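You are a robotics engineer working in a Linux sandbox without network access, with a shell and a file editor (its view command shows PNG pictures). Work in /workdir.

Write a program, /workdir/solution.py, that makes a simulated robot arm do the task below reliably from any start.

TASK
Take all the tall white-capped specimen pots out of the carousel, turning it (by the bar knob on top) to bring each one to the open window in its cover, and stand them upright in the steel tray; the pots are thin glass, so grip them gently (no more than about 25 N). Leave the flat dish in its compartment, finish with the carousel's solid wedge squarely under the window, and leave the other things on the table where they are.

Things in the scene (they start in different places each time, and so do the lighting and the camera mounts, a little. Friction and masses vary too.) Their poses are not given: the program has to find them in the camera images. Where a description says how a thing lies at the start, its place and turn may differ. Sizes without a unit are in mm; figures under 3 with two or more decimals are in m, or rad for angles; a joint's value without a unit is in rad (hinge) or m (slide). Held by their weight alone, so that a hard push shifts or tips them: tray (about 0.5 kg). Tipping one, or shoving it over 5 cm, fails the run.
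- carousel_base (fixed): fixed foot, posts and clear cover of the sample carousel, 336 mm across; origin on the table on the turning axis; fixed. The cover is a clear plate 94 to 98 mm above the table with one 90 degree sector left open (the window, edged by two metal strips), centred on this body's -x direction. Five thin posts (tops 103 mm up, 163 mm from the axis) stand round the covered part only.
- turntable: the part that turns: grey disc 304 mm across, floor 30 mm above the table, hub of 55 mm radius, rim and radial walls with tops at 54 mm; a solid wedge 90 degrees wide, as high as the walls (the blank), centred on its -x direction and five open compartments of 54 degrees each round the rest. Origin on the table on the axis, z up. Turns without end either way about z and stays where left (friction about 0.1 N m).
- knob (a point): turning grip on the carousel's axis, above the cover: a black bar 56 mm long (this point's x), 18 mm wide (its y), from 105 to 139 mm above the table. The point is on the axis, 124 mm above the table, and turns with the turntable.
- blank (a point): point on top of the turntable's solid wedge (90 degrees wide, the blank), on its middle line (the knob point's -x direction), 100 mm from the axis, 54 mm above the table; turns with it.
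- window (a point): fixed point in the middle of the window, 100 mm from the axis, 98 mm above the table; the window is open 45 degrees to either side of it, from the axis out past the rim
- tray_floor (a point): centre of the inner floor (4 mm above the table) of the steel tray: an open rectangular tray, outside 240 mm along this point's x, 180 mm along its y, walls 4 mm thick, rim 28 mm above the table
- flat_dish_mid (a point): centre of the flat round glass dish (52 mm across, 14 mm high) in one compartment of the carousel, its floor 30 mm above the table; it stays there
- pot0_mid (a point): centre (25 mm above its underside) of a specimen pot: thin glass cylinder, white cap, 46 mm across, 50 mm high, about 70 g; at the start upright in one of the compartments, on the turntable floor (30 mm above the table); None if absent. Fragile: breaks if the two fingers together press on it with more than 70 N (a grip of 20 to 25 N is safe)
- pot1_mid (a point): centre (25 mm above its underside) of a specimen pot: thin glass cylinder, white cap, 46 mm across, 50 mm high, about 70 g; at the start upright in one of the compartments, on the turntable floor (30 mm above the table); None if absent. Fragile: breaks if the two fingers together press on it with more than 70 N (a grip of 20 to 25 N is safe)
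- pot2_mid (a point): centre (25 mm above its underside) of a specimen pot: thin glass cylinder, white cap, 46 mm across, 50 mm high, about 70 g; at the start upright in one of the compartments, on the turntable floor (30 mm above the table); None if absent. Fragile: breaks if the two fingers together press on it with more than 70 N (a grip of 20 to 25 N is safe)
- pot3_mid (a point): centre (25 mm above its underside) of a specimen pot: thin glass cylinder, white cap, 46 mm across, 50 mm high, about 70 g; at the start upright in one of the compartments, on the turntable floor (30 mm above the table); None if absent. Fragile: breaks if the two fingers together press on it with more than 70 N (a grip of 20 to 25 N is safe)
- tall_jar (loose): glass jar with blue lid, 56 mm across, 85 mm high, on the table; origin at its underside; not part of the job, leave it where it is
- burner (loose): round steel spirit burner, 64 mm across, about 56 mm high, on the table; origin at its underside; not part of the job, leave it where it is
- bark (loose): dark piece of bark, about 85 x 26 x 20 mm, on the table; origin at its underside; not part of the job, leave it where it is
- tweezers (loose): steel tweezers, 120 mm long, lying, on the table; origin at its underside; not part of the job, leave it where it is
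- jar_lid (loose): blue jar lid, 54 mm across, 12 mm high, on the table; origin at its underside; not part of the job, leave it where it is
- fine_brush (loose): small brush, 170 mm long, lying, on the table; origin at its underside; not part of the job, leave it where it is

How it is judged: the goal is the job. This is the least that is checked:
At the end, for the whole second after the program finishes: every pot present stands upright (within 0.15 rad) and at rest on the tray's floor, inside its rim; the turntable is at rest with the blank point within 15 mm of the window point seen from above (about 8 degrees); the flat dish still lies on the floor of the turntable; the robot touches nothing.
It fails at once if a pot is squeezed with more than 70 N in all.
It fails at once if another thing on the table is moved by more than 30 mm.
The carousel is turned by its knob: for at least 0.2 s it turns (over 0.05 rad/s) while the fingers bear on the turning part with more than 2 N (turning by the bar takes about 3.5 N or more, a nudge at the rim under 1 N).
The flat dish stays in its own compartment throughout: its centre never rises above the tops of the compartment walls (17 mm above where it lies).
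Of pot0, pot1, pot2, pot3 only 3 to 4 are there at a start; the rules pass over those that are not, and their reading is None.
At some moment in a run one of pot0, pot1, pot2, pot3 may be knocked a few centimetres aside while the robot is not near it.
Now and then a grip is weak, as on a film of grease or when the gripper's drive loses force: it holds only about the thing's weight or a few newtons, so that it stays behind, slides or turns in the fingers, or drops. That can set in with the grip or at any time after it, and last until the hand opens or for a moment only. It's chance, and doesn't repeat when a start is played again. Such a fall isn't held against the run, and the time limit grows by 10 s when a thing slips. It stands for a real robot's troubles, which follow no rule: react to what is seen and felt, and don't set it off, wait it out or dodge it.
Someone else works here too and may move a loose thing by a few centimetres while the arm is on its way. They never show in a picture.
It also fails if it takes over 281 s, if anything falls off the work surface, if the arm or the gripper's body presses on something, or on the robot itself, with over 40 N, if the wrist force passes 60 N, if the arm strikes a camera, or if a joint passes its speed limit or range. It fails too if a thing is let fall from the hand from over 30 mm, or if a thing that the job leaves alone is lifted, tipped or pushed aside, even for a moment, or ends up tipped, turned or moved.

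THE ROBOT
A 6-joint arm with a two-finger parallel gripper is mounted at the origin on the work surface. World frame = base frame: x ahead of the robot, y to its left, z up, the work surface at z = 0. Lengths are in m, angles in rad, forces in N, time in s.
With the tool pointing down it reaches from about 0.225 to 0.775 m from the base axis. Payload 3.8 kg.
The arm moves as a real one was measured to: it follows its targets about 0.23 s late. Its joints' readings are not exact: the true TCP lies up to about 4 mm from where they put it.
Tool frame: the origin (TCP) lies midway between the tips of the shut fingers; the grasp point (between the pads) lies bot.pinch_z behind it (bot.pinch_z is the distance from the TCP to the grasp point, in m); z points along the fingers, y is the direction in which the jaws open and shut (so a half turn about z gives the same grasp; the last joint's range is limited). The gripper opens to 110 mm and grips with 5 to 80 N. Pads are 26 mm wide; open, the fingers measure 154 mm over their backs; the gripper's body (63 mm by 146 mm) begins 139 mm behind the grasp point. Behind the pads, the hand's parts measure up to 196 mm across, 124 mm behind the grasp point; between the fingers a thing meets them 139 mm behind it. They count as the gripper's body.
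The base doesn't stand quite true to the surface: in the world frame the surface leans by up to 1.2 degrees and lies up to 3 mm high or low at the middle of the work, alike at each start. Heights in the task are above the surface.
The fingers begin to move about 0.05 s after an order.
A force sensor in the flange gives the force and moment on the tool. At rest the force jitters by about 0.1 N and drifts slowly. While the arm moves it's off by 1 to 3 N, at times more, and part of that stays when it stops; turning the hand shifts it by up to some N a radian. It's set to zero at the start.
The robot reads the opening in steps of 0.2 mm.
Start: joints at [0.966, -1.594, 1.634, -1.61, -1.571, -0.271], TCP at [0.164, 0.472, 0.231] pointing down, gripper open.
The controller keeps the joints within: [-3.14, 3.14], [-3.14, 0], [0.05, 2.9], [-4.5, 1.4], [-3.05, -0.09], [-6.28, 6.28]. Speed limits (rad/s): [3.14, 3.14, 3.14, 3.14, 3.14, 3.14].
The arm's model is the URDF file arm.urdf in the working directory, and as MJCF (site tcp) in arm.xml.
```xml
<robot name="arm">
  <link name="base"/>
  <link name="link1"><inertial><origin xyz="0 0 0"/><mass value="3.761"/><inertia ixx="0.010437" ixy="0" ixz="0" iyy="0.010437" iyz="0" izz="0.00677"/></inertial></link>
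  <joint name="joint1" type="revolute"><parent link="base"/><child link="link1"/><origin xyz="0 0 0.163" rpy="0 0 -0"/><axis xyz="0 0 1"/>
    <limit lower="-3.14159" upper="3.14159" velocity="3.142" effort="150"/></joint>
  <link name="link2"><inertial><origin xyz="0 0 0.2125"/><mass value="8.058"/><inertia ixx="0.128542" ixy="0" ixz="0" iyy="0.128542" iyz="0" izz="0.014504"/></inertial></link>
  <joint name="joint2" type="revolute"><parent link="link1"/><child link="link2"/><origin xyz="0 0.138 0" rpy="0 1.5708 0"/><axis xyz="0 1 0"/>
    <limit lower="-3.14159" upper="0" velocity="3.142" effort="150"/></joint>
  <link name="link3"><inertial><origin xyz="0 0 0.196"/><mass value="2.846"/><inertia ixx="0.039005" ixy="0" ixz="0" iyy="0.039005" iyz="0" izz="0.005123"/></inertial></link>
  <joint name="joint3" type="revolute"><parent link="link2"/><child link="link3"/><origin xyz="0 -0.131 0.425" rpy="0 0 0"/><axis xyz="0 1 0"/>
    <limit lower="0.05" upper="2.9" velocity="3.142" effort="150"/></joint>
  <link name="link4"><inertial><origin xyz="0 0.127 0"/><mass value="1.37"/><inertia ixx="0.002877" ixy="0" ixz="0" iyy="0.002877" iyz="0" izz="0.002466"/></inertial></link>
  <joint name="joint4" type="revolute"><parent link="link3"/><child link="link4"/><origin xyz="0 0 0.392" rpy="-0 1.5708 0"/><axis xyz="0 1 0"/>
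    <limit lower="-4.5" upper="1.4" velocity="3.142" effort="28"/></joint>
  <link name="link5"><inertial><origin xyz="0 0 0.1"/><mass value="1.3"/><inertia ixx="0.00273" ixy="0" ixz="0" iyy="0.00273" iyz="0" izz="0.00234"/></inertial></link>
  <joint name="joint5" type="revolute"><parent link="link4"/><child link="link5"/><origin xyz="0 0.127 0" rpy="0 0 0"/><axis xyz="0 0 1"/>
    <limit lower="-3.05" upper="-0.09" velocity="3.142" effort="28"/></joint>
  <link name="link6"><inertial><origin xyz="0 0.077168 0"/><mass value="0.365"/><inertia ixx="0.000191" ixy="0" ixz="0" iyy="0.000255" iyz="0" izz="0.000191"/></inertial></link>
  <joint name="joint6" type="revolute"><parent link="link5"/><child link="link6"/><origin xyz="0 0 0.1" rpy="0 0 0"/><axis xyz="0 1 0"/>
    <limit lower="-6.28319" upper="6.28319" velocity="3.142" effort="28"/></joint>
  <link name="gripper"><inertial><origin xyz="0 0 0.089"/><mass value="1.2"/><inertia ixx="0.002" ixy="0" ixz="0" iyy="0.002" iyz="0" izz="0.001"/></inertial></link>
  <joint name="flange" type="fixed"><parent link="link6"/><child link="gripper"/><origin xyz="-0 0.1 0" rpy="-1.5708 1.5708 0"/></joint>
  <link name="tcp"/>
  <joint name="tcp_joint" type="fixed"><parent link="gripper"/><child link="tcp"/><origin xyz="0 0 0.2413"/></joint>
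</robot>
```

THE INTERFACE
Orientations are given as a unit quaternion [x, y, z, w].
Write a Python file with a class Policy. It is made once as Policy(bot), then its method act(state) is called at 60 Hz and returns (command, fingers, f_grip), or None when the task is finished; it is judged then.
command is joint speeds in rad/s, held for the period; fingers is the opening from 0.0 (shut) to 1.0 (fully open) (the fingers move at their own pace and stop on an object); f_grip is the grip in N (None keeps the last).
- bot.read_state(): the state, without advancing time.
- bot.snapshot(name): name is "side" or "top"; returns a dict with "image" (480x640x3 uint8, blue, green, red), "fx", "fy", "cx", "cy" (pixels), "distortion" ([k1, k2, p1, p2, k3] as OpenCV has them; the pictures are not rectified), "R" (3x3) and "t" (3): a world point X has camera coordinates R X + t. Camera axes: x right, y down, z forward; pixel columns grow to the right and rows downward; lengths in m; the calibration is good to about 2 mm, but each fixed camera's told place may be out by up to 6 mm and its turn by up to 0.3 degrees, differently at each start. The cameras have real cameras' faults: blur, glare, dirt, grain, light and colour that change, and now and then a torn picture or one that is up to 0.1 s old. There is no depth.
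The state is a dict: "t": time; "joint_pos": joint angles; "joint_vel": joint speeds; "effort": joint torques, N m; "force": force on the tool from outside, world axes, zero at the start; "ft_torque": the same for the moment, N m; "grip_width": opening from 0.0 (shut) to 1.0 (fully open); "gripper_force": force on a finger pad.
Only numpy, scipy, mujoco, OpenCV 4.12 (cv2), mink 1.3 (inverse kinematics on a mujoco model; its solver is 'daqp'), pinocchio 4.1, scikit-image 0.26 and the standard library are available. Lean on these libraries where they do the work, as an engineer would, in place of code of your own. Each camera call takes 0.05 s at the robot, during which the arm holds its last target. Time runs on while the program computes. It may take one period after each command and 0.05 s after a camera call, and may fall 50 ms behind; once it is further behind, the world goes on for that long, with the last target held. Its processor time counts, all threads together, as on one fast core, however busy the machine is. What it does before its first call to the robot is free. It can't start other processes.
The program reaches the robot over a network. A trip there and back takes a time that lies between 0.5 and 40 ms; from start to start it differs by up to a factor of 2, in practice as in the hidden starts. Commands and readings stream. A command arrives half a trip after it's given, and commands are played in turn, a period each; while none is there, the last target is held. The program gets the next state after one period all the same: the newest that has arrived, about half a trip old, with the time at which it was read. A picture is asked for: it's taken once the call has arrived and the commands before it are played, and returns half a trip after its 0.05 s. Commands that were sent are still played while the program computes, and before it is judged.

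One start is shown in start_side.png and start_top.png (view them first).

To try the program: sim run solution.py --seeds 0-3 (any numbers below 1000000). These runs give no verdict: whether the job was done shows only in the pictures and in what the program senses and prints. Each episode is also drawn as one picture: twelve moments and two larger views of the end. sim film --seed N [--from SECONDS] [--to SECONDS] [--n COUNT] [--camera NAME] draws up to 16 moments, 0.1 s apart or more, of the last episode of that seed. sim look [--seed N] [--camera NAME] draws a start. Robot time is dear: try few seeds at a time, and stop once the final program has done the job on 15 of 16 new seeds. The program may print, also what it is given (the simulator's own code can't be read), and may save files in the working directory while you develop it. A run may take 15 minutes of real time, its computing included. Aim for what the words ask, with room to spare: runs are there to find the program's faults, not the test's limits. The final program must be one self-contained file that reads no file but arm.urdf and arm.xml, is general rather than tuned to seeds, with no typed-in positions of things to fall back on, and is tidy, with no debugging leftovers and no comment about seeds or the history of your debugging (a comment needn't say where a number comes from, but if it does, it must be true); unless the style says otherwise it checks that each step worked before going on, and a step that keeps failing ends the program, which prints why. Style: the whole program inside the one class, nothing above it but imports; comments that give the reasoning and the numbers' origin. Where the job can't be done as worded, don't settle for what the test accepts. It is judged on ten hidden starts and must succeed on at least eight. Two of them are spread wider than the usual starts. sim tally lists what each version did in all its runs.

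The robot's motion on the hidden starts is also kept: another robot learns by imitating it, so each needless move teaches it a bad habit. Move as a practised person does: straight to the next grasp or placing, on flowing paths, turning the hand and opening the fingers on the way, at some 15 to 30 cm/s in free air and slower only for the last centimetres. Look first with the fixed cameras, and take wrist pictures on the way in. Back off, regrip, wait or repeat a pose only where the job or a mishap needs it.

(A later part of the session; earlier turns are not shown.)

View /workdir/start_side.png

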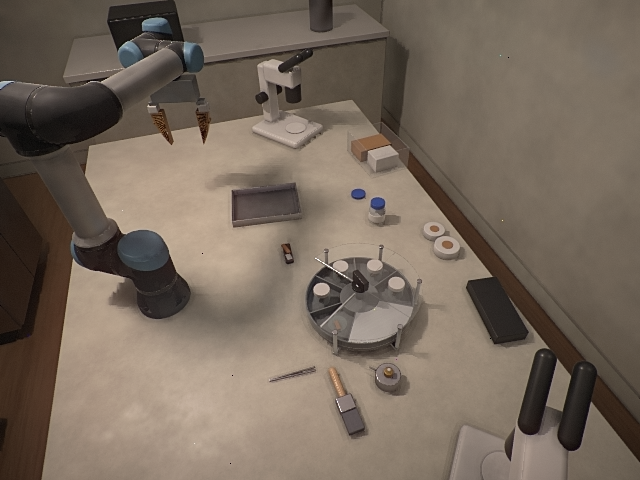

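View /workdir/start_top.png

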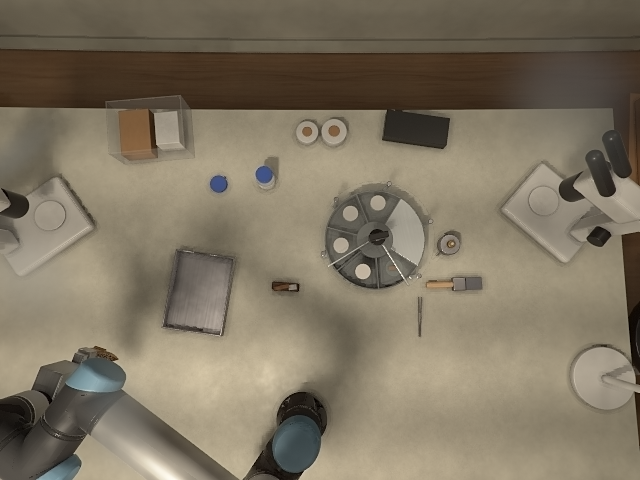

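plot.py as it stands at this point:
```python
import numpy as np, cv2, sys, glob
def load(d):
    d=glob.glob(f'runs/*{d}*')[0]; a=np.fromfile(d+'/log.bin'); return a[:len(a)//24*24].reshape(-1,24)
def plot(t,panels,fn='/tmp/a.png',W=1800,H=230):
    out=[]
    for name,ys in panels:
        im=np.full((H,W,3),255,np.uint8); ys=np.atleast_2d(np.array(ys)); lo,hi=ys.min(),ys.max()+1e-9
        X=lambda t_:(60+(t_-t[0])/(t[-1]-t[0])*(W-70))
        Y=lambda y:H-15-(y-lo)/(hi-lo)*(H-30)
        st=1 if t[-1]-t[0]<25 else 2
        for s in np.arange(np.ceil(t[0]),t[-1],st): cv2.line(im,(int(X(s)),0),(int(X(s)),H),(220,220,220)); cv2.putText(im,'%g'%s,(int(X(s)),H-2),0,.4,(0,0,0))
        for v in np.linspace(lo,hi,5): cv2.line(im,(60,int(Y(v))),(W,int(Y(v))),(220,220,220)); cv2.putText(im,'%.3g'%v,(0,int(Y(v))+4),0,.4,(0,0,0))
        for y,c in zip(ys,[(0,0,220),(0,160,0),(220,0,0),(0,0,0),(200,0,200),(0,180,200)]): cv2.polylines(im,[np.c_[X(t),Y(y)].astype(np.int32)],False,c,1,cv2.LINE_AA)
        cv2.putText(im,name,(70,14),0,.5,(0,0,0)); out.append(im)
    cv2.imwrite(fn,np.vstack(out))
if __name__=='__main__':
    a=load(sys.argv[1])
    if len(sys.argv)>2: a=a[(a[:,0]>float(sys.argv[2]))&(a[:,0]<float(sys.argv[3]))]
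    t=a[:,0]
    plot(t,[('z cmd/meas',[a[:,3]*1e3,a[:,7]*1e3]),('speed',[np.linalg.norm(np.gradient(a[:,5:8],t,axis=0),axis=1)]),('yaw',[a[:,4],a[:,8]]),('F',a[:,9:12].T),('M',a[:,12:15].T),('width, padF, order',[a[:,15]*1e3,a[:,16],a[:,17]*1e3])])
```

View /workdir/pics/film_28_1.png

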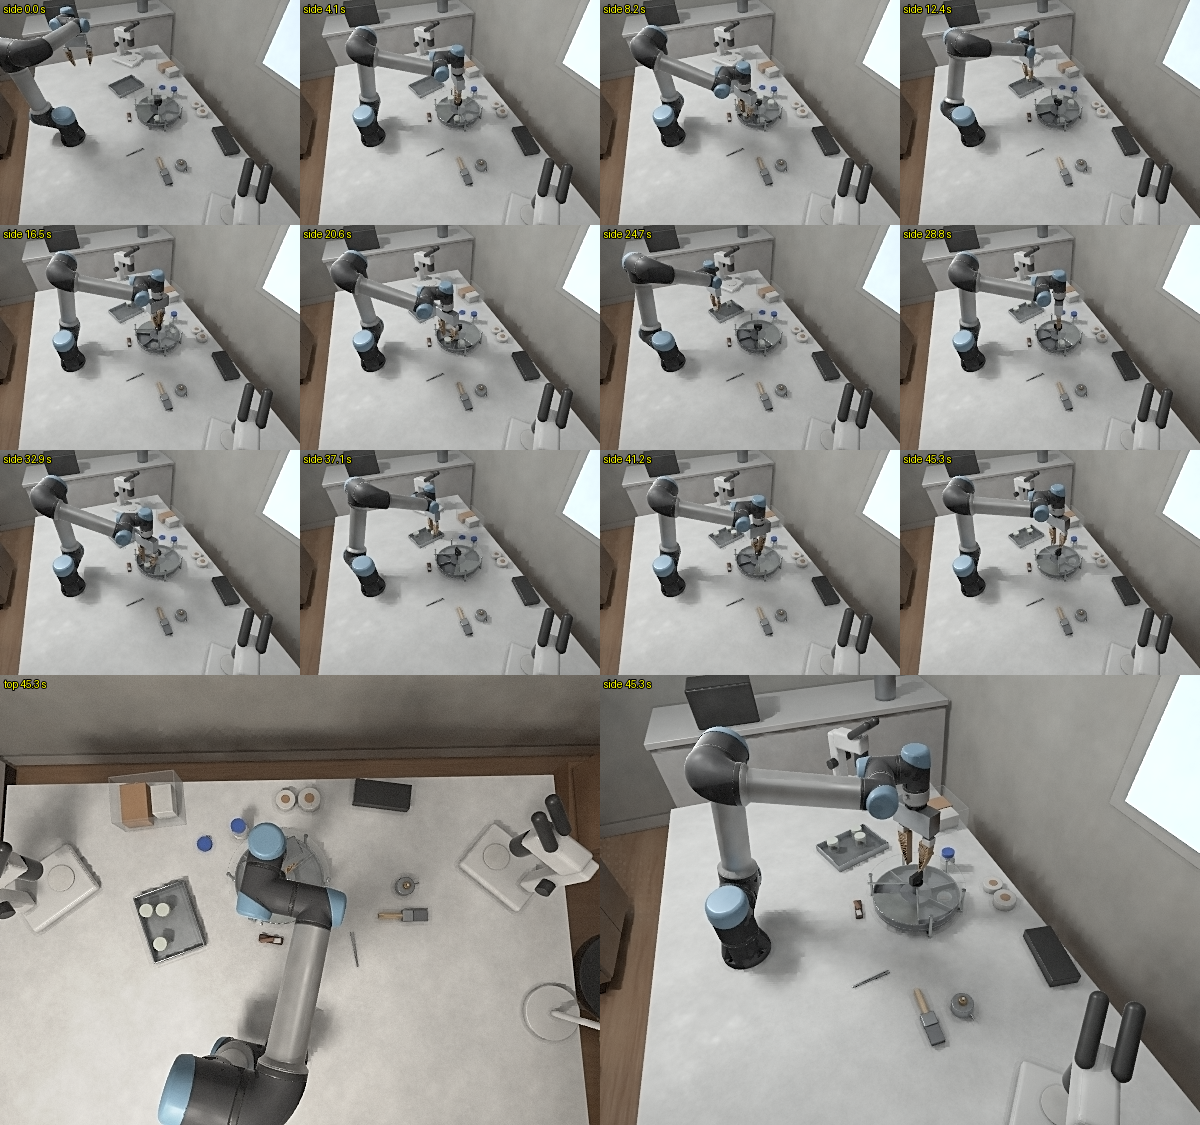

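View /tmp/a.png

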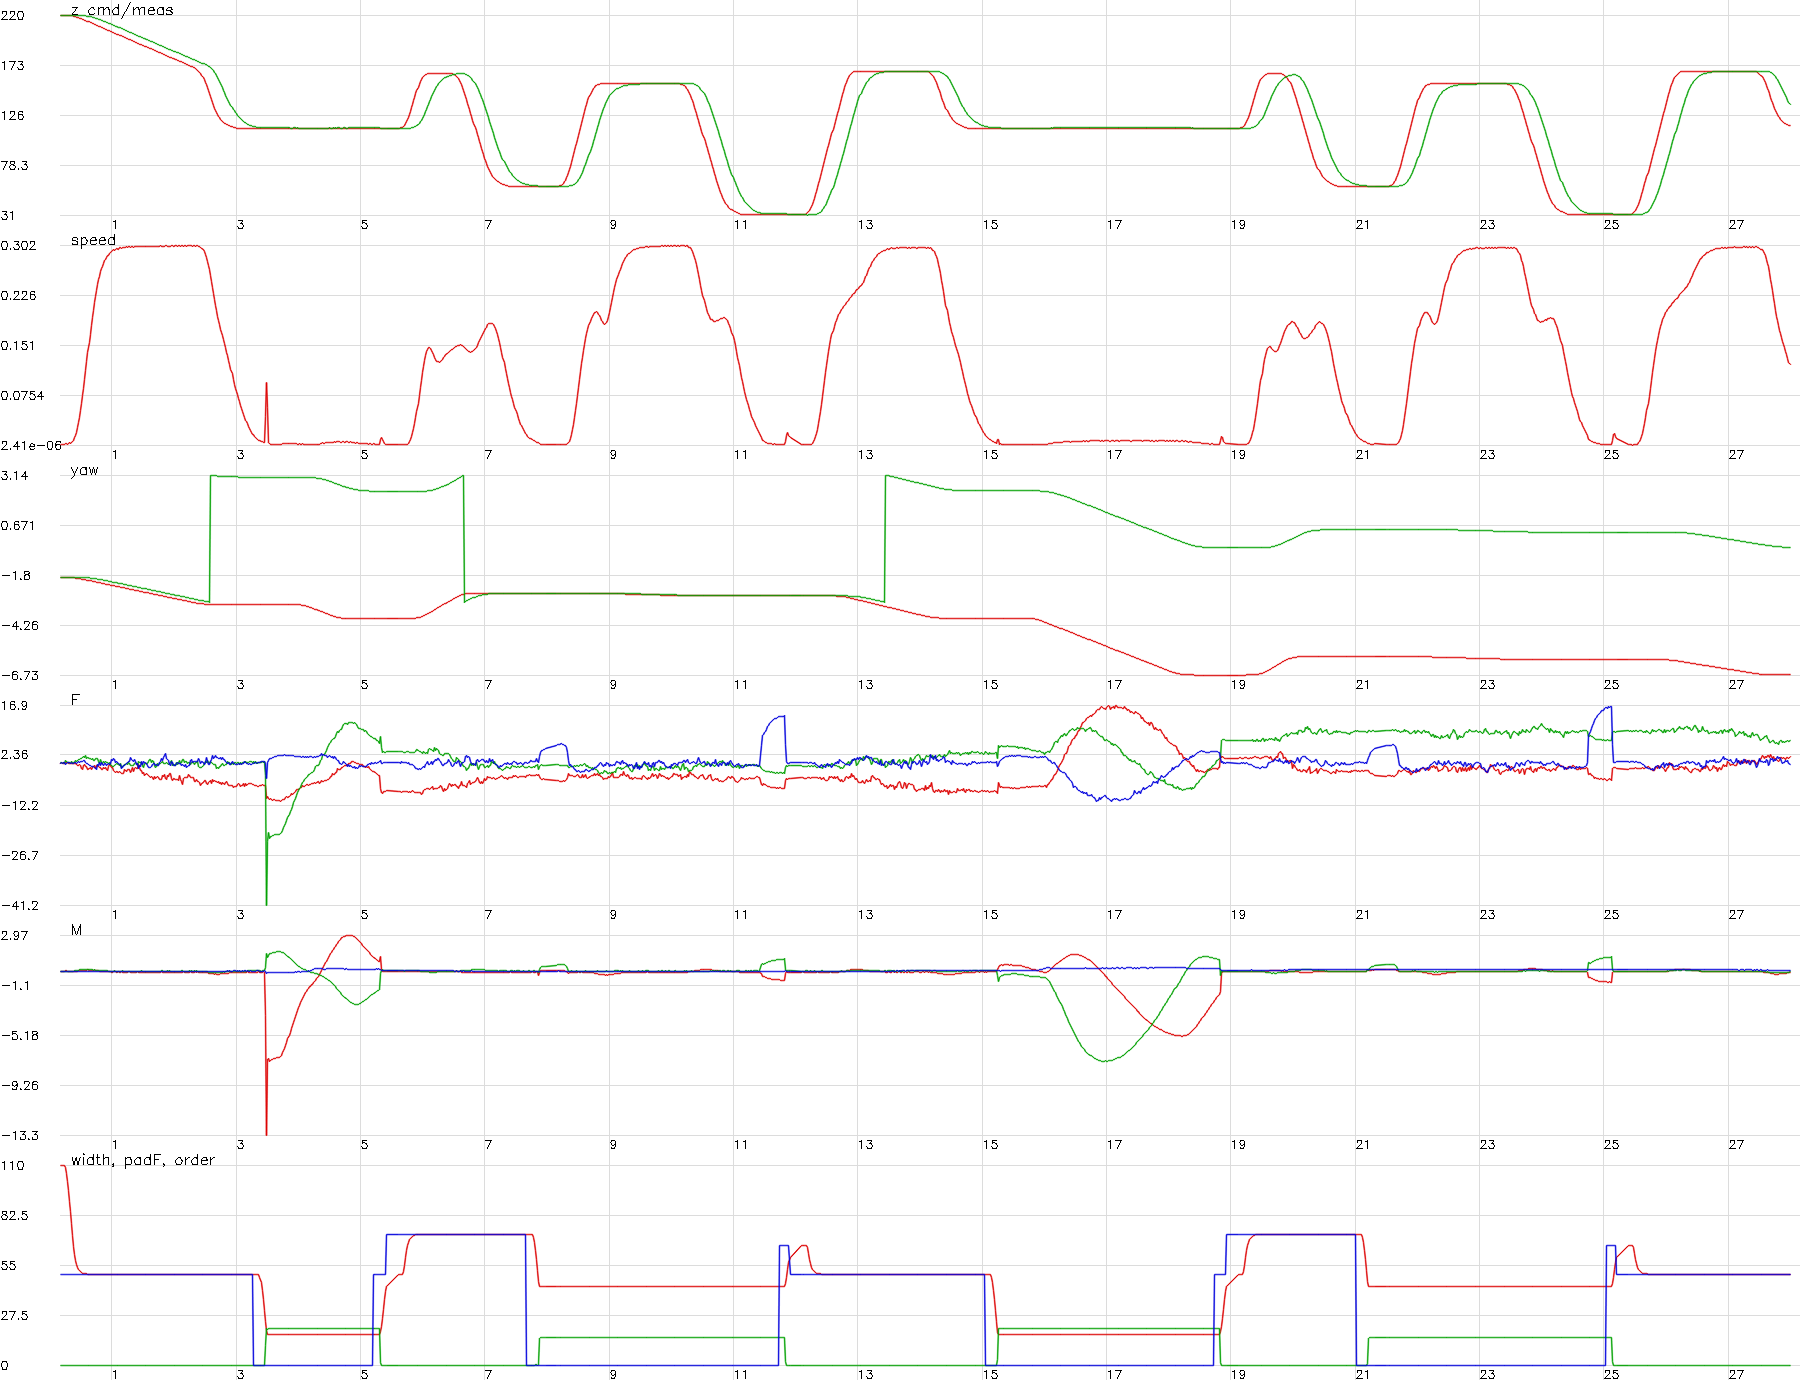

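```bash
cd /workdir; cat > an.py <<'E'
from plot import *
np.set_printoptions(precision=2,suppress=True,linewidth=200)
a=load('9808'); t=a[:,0]
print(t[:5])
for r in a[(t>3.3)&(t<5.5)][::5]: print(r[0].round(2),r[1:3]*1e3,(r[5:8]-r[1:4])*1e3,r[9:12],r[12:15],r[15]*1e3//.1/10,r[16].round(1))
print()
for r in a[(t>15.1)&(t<19)][::10]: print(r[0].round(2),r[1:3]*1e3,(r[5:8]-r[1:4])*1e3,r[9:12],r[12:15],r[15]*1e3//.1/10,r[16].round(1))
print()
for r in a[(t>10.7)&(t<12)][::3]: print(r[0].round(2),(r[[3,7]]*1e3),r[9:12],r[12:15],r[15]*1e3//.1/10,r[16].round(1))
free=(a[:,16]<.1)
print('M free',a[free,12:15].std(0),abs(a[free,12:15]).max(0), np.percentile(abs(a[free,12:15]),95,axis=0))
from scipy.signal import lfilter
tt=np.arange(1,27,1/60); c=np.interp(tt,t,a[:,3]); m=np.interp(tt,t,a[:,7]); R=[]
for d in range(0,16):
  for tau in np.arange(.01,.25,.01):
    al=1-np.exp(-1/60/tau); y=lfilter([al],[1,al-1],c-c[0])+c[0]; R.append((np.std((np.roll(y,d)-m)[100:])*1e3,d,tau))
print(sorted(R)[:3])
E
python3 an.py
```

```text
[0.   0.17 0.18 0.2  0.22]
3.32 [582.39  13.03] [-0.12  0.11  1.33] [-6.55  0.34  0.05] [-0.05  0.05  0.03] 50.0 0.0
3.4 [582.39  13.03] [-0.06  0.06  0.66] [-6.48  0.24  0.53] [-0.05  0.04  0.04] 45.2 0.0
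3.48 [582.39  13.03] [-0.17 -1.37  0.38] [-10.18 -41.22  -4.33] [-13.34   1.44  -0.13] 19.0 20.1
3.57 [582.39  13.03] [-0.31 -3.21  0.28] [-10.66 -21.28   1.28] [-7.19  1.5  -0.08] 16.6 20.0
3.65 [582.15  11.82] [-0.06 -2.02  0.28] [-10.96 -20.77   2.02] [-7.05  1.6  -0.08] 16.6 20.0
3.73 [581.95  10.78] [ 0.16 -1.01  0.3 ] [-10.95 -20.04   2.35] [-6.82  1.58 -0.08] 16.6 20.0
3.82 [581.82  10.1 ] [ 0.25 -0.46  0.28] [ -9.74 -16.77   2.19] [-5.76  1.31 -0.06] 16.6 20.0
3.9 [581.73   9.67] [ 0.29 -0.2   0.26] [ -9.08 -12.5    2.22] [-4.41  0.89 -0.05] 16.6 20.0
3.98 [581.69   9.4 ] [ 0.31 -0.08  0.28] [-7.71 -8.62  2.  ] [-3.18  0.52 -0.04] 16.6 20.0
4.07 [581.67   9.24] [ 0.3  -0.02  0.27] [-6.59 -5.58  1.88] [-2.21  0.23 -0.01] 16.6 20.0
4.15 [581.66   9.13] [ 0.29 -0.01  0.26] [-6.12 -3.75  1.81] [-1.5   0.02  0.03] 16.6 20.0
4.23 [581.65   9.06] [ 0.28 -0.02  0.25] [-5.79 -2.69  1.69] [-1.03 -0.1   0.14] 16.6 20.0
4.32 [581.65   9.04] [0.29 0.03 0.26] [-5.34 -0.6   1.78] [-0.43 -0.22  0.25] 16.6 20.2
4.4 [581.65   9.11] [0.31 0.16 0.26] [-5.45  2.38  2.62] [ 0.38 -0.44  0.19] 16.6 20.1
4.48 [581.69   9.27] [0.33 0.23 0.27] [-4.69  5.    1.9 ] [ 1.14 -0.71  0.22] 16.6 20.1
4.57 [581.75   9.53] [0.36 0.27 0.28] [-3.2   7.2   1.43] [ 1.81 -1.08  0.23] 16.6 20.1
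4.65 [581.86   9.85] [0.38 0.35 0.27] [-1.92  8.75  0.83] [ 2.42 -1.53  0.23] 16.6 20.1
4.73 [582.    10.22] [0.41 0.34 0.29] [-0.9  11.16  0.34] [ 2.85 -2.06  0.22] 16.6 20.1
4.82 [582.16  10.61] [0.41 0.27 0.29] [-0.17 11.94 -1.09] [ 2.97 -2.45  0.18] 16.6 20.1
4.9 [582.35  10.97] [0.41 0.21 0.31] [ 0.12 11.69 -1.12] [ 2.81 -2.67  0.18] 16.6 20.1
4.98 [582.52  11.26] [0.37 0.11 0.3 ] [-0.37  9.92 -0.82] [ 2.44 -2.62  0.2 ] 16.6 20.1
5.07 [582.66  11.49] [0.34 0.03 0.3 ] [-0.93  9.1  -0.92] [ 1.96 -2.37  0.2 ] 16.6 20.1
5.15 [582.78  11.67] [ 0.31 -0.05  0.3 ] [-1.62  7.99 -0.16] [ 1.51 -2.06  0.19] 16.6 20.1
5.23 [582.83  11.76] [ 0.32 -0.04  0.28] [-2.7   7.19  0.07] [ 1.06 -1.71  0.19] 16.6 20.1
5.32 [582.83  11.76] [0.35 0.02 0.27] [-7.35  7.73  0.81] [ 1.25 -0.13  0.13] 18.2 1.1
5.4 [582.83  11.76] [-0.12 -0.15 -0.  ] [-8.26  3.08  0.08] [-0.03  0.06  0.09] 40.2 0.0

15.12 [582.83  11.76] [-0.03  0.11  1.  ] [-8.45  2.96  0.27] [-0.04  0.05  0.09] 50.0 0.0
15.28 [582.83  11.76] [0.2  0.25 0.31] [-6.48  4.45  0.4 ] [ 0.48 -0.48  0.07] 16.6 20.0
15.45 [582.77  11.94] [0.27 0.04 0.24] [-7.25  4.7   2.06] [ 0.54 -0.21  0.05] 16.6 20.0
15.62 [582.71  12.12] [ 0.32 -0.05  0.25] [-7.13  4.58  2.09] [ 0.45 -0.25  0.07] 16.6 20.0
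15.78 [582.69  12.23] [ 0.32 -0.1   0.23] [-7.07  3.84  1.64] [ 0.22 -0.37  0.07] 16.6 20.0
15.95 [582.68  12.28] [ 0.32 -0.12  0.25] [-6.65  3.07  1.73] [-0.01 -0.46  0.16] 16.6 20.0
16.12 [582.71  12.33] [ 0.4  -0.06  0.29] [-4.86  3.92  0.08] [ 0.21 -1.14  0.27] 16.6 20.2
16.28 [583.03  12.62] [0.51 0.05 0.31] [ 0.85  7.67 -2.77] [ 0.98 -2.86  0.25] 16.6 20.1
16.45 [583.68  13.05] [0.55 0.03 0.36] [ 6.9   9.92 -5.94] [ 1.39 -4.77  0.25] 16.6 20.1
16.62 [584.56  13.48] [ 0.53 -0.05  0.37] [11.94 10.11 -8.23] [ 1.25 -6.19  0.26] 16.8 20.1
16.78 [585.57  13.79] [ 0.49 -0.18  0.4 ] [ 14.22   9.36 -10.05] [ 0.66 -7.02  0.27] 16.8 20.1
16.95 [586.66  13.93] [ 0.43 -0.32  0.41] [15.76  7.23 -9.7 ] [-0.17 -7.35  0.27] 16.8 20.1
17.12 [587.72  13.86] [ 0.4  -0.45  0.45] [ 16.36   5.25 -10.68] [-1.12 -7.2   0.27] 16.8 20.1
17.28 [588.73  13.59] [ 0.33 -0.56  0.44] [ 16.34   2.3  -10.2 ] [-2.06 -6.78  0.28] 16.8 20.1
17.45 [589.65  13.11] [ 0.27 -0.64  0.44] [14.48  0.62 -8.05] [-2.97 -6.01  0.29] 16.6 20.1
17.62 [590.45  12.44] [ 0.2  -0.78  0.44] [12.15 -1.97 -7.69] [-3.87 -5.05  0.29] 16.6 20.1
17.78 [591.09  11.62] [ 0.13 -0.78  0.4 ] [10.32 -4.12 -5.52] [-4.5  -3.9   0.29] 16.6 20.1
17.95 [591.56  10.69] [ 0.06 -0.82  0.37] [ 7.28 -5.8  -3.95] [-4.95 -2.64  0.29] 16.6 20.1
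18.12 [591.83   9.69] [-0.01 -0.82  0.35] [ 4.7  -7.5  -0.96] [-5.22 -1.29  0.32] 16.6 20.1
18.28 [591.89   8.66] [-0.06 -0.78  0.3 ] [ 0.71 -7.37  1.38] [-5.19  0.11  0.28] 16.6 20.1
18.45 [591.8    7.75] [-0.07 -0.63  0.27] [-2.3  -5.95  2.74] [-4.46  1.01  0.25] 16.6 20.1
18.62 [591.67   7.12] [-0.01 -0.42  0.25] [-1.92 -2.3   3.2 ] [-3.21  1.19  0.25] 16.6 20.1
18.78 [591.62   6.89] [-0.01 -0.42  0.23] [-1.77  0.9   3.29] [-2.07  1.02  0.26] 16.6 20.1

10.71 [ 67.25 118.67] [-4.47 -0.66  0.97] [0.09 0.05 0.  ] 43.4 15.0
10.76 [ 57.97 109.67] [-5.06  0.27 -0.95] [0.05 0.04 0.02] 43.4 15.0
10.81 [ 50.07 100.33] [-5.24  0.23 -0.61] [0.   0.03 0.01] 43.4 15.0
10.86 [43.98 90.83] [-4.96  0.08  0.21] [-0.02  0.04  0.01] 43.4 15.0
10.91 [39.58 81.35] [-4.2  -0.14  0.04] [-0.02  0.04  0.01] 43.4 15.0
10.96 [36.66 72.25] [-4.41 -0.27  0.72] [-0.03  0.04  0.01] 43.4 15.0
11.01 [34.77 63.89] [-4.9  -1.06 -1.05] [-0.03  0.03  0.01] 43.4 15.0
11.06 [33.25 56.65] [-5.61 -0.74 -0.51] [-0.04  0.05  0.01] 43.4 15.0
11.11 [31.94 50.54] [-4.74 -0.88 -0.79] [-0.05  0.02  0.01] 43.4 15.0
11.16 [31.19 45.59] [-4.33 -0.99 -1.39] [-0.06  0.04  0.01] 43.4 15.0
11.21 [31.  41.7] [-4.59 -0.95 -0.46] [-0.06  0.05  0.01] 43.4 15.0
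11.26 [31.   38.63] [-4.12 -0.62 -0.51] [-0.06  0.04  0.02] 43.4 15.0
11.31 [31.   36.32] [-4.51 -0.27 -0.51] [-0.05  0.03  0.03] 43.4 15.0
11.36 [31.   34.56] [-4.1  -0.58 -0.57] [-0.06  0.05  0.01] 43.4 15.0
11.41 [31.   33.32] [-4.13 -0.77 -1.  ] [-0.05  0.03  0.01] 43.4 15.0
11.46 [31.   32.62] [-6.42 -1.99  8.01] [-0.45  0.66  0.03] 43.4 15.0
11.51 [31.   32.54] [-6.18 -2.32  9.28] [-0.47  0.68  0.03] 43.4 15.0
11.56 [31.   32.45] [-6.66 -2.43 11.02] [-0.57  0.8   0.02] 43.4 15.0
11.61 [31.   32.39] [-7.19 -2.54 12.17] [-0.64  0.88  0.02] 43.4 15.0
11.66 [31.   32.35] [-7.04 -2.79 12.92] [-0.67  0.93  0.03] 43.4 15.0
11.71 [31.   32.34] [-7.14 -2.77 13.12] [-0.68  0.95  0.02] 43.4 15.0
11.76 [31.   32.33] [-7.16 -2.72 13.41] [-0.7   0.96  0.02] 43.4 15.0
11.81 [31.   32.29] [-7.51 -2.84 13.52] [-0.72  1.01  0.03] 43.4 15.0
11.86 [31.   32.11] [-4.59 -0.77  0.53] [-0.04  0.04  0.03] 48.2 0.0
11.91 [31.01 31.39] [-4.47 -0.74  0.05] [-0.07  0.05  0.02] 59.4 0.0
M free [0.07 0.04 0.06] [0.25 0.17 0.18] [0.18 0.11 0.17]
[(np.float64(0.35100502249491167), 9, np.float64(0.13)), (np.float64(0.5701475137702762), 10, np.float64(0.12)), (np.float64(0.5784760572411284), 9, np.float64(0.14))]
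```

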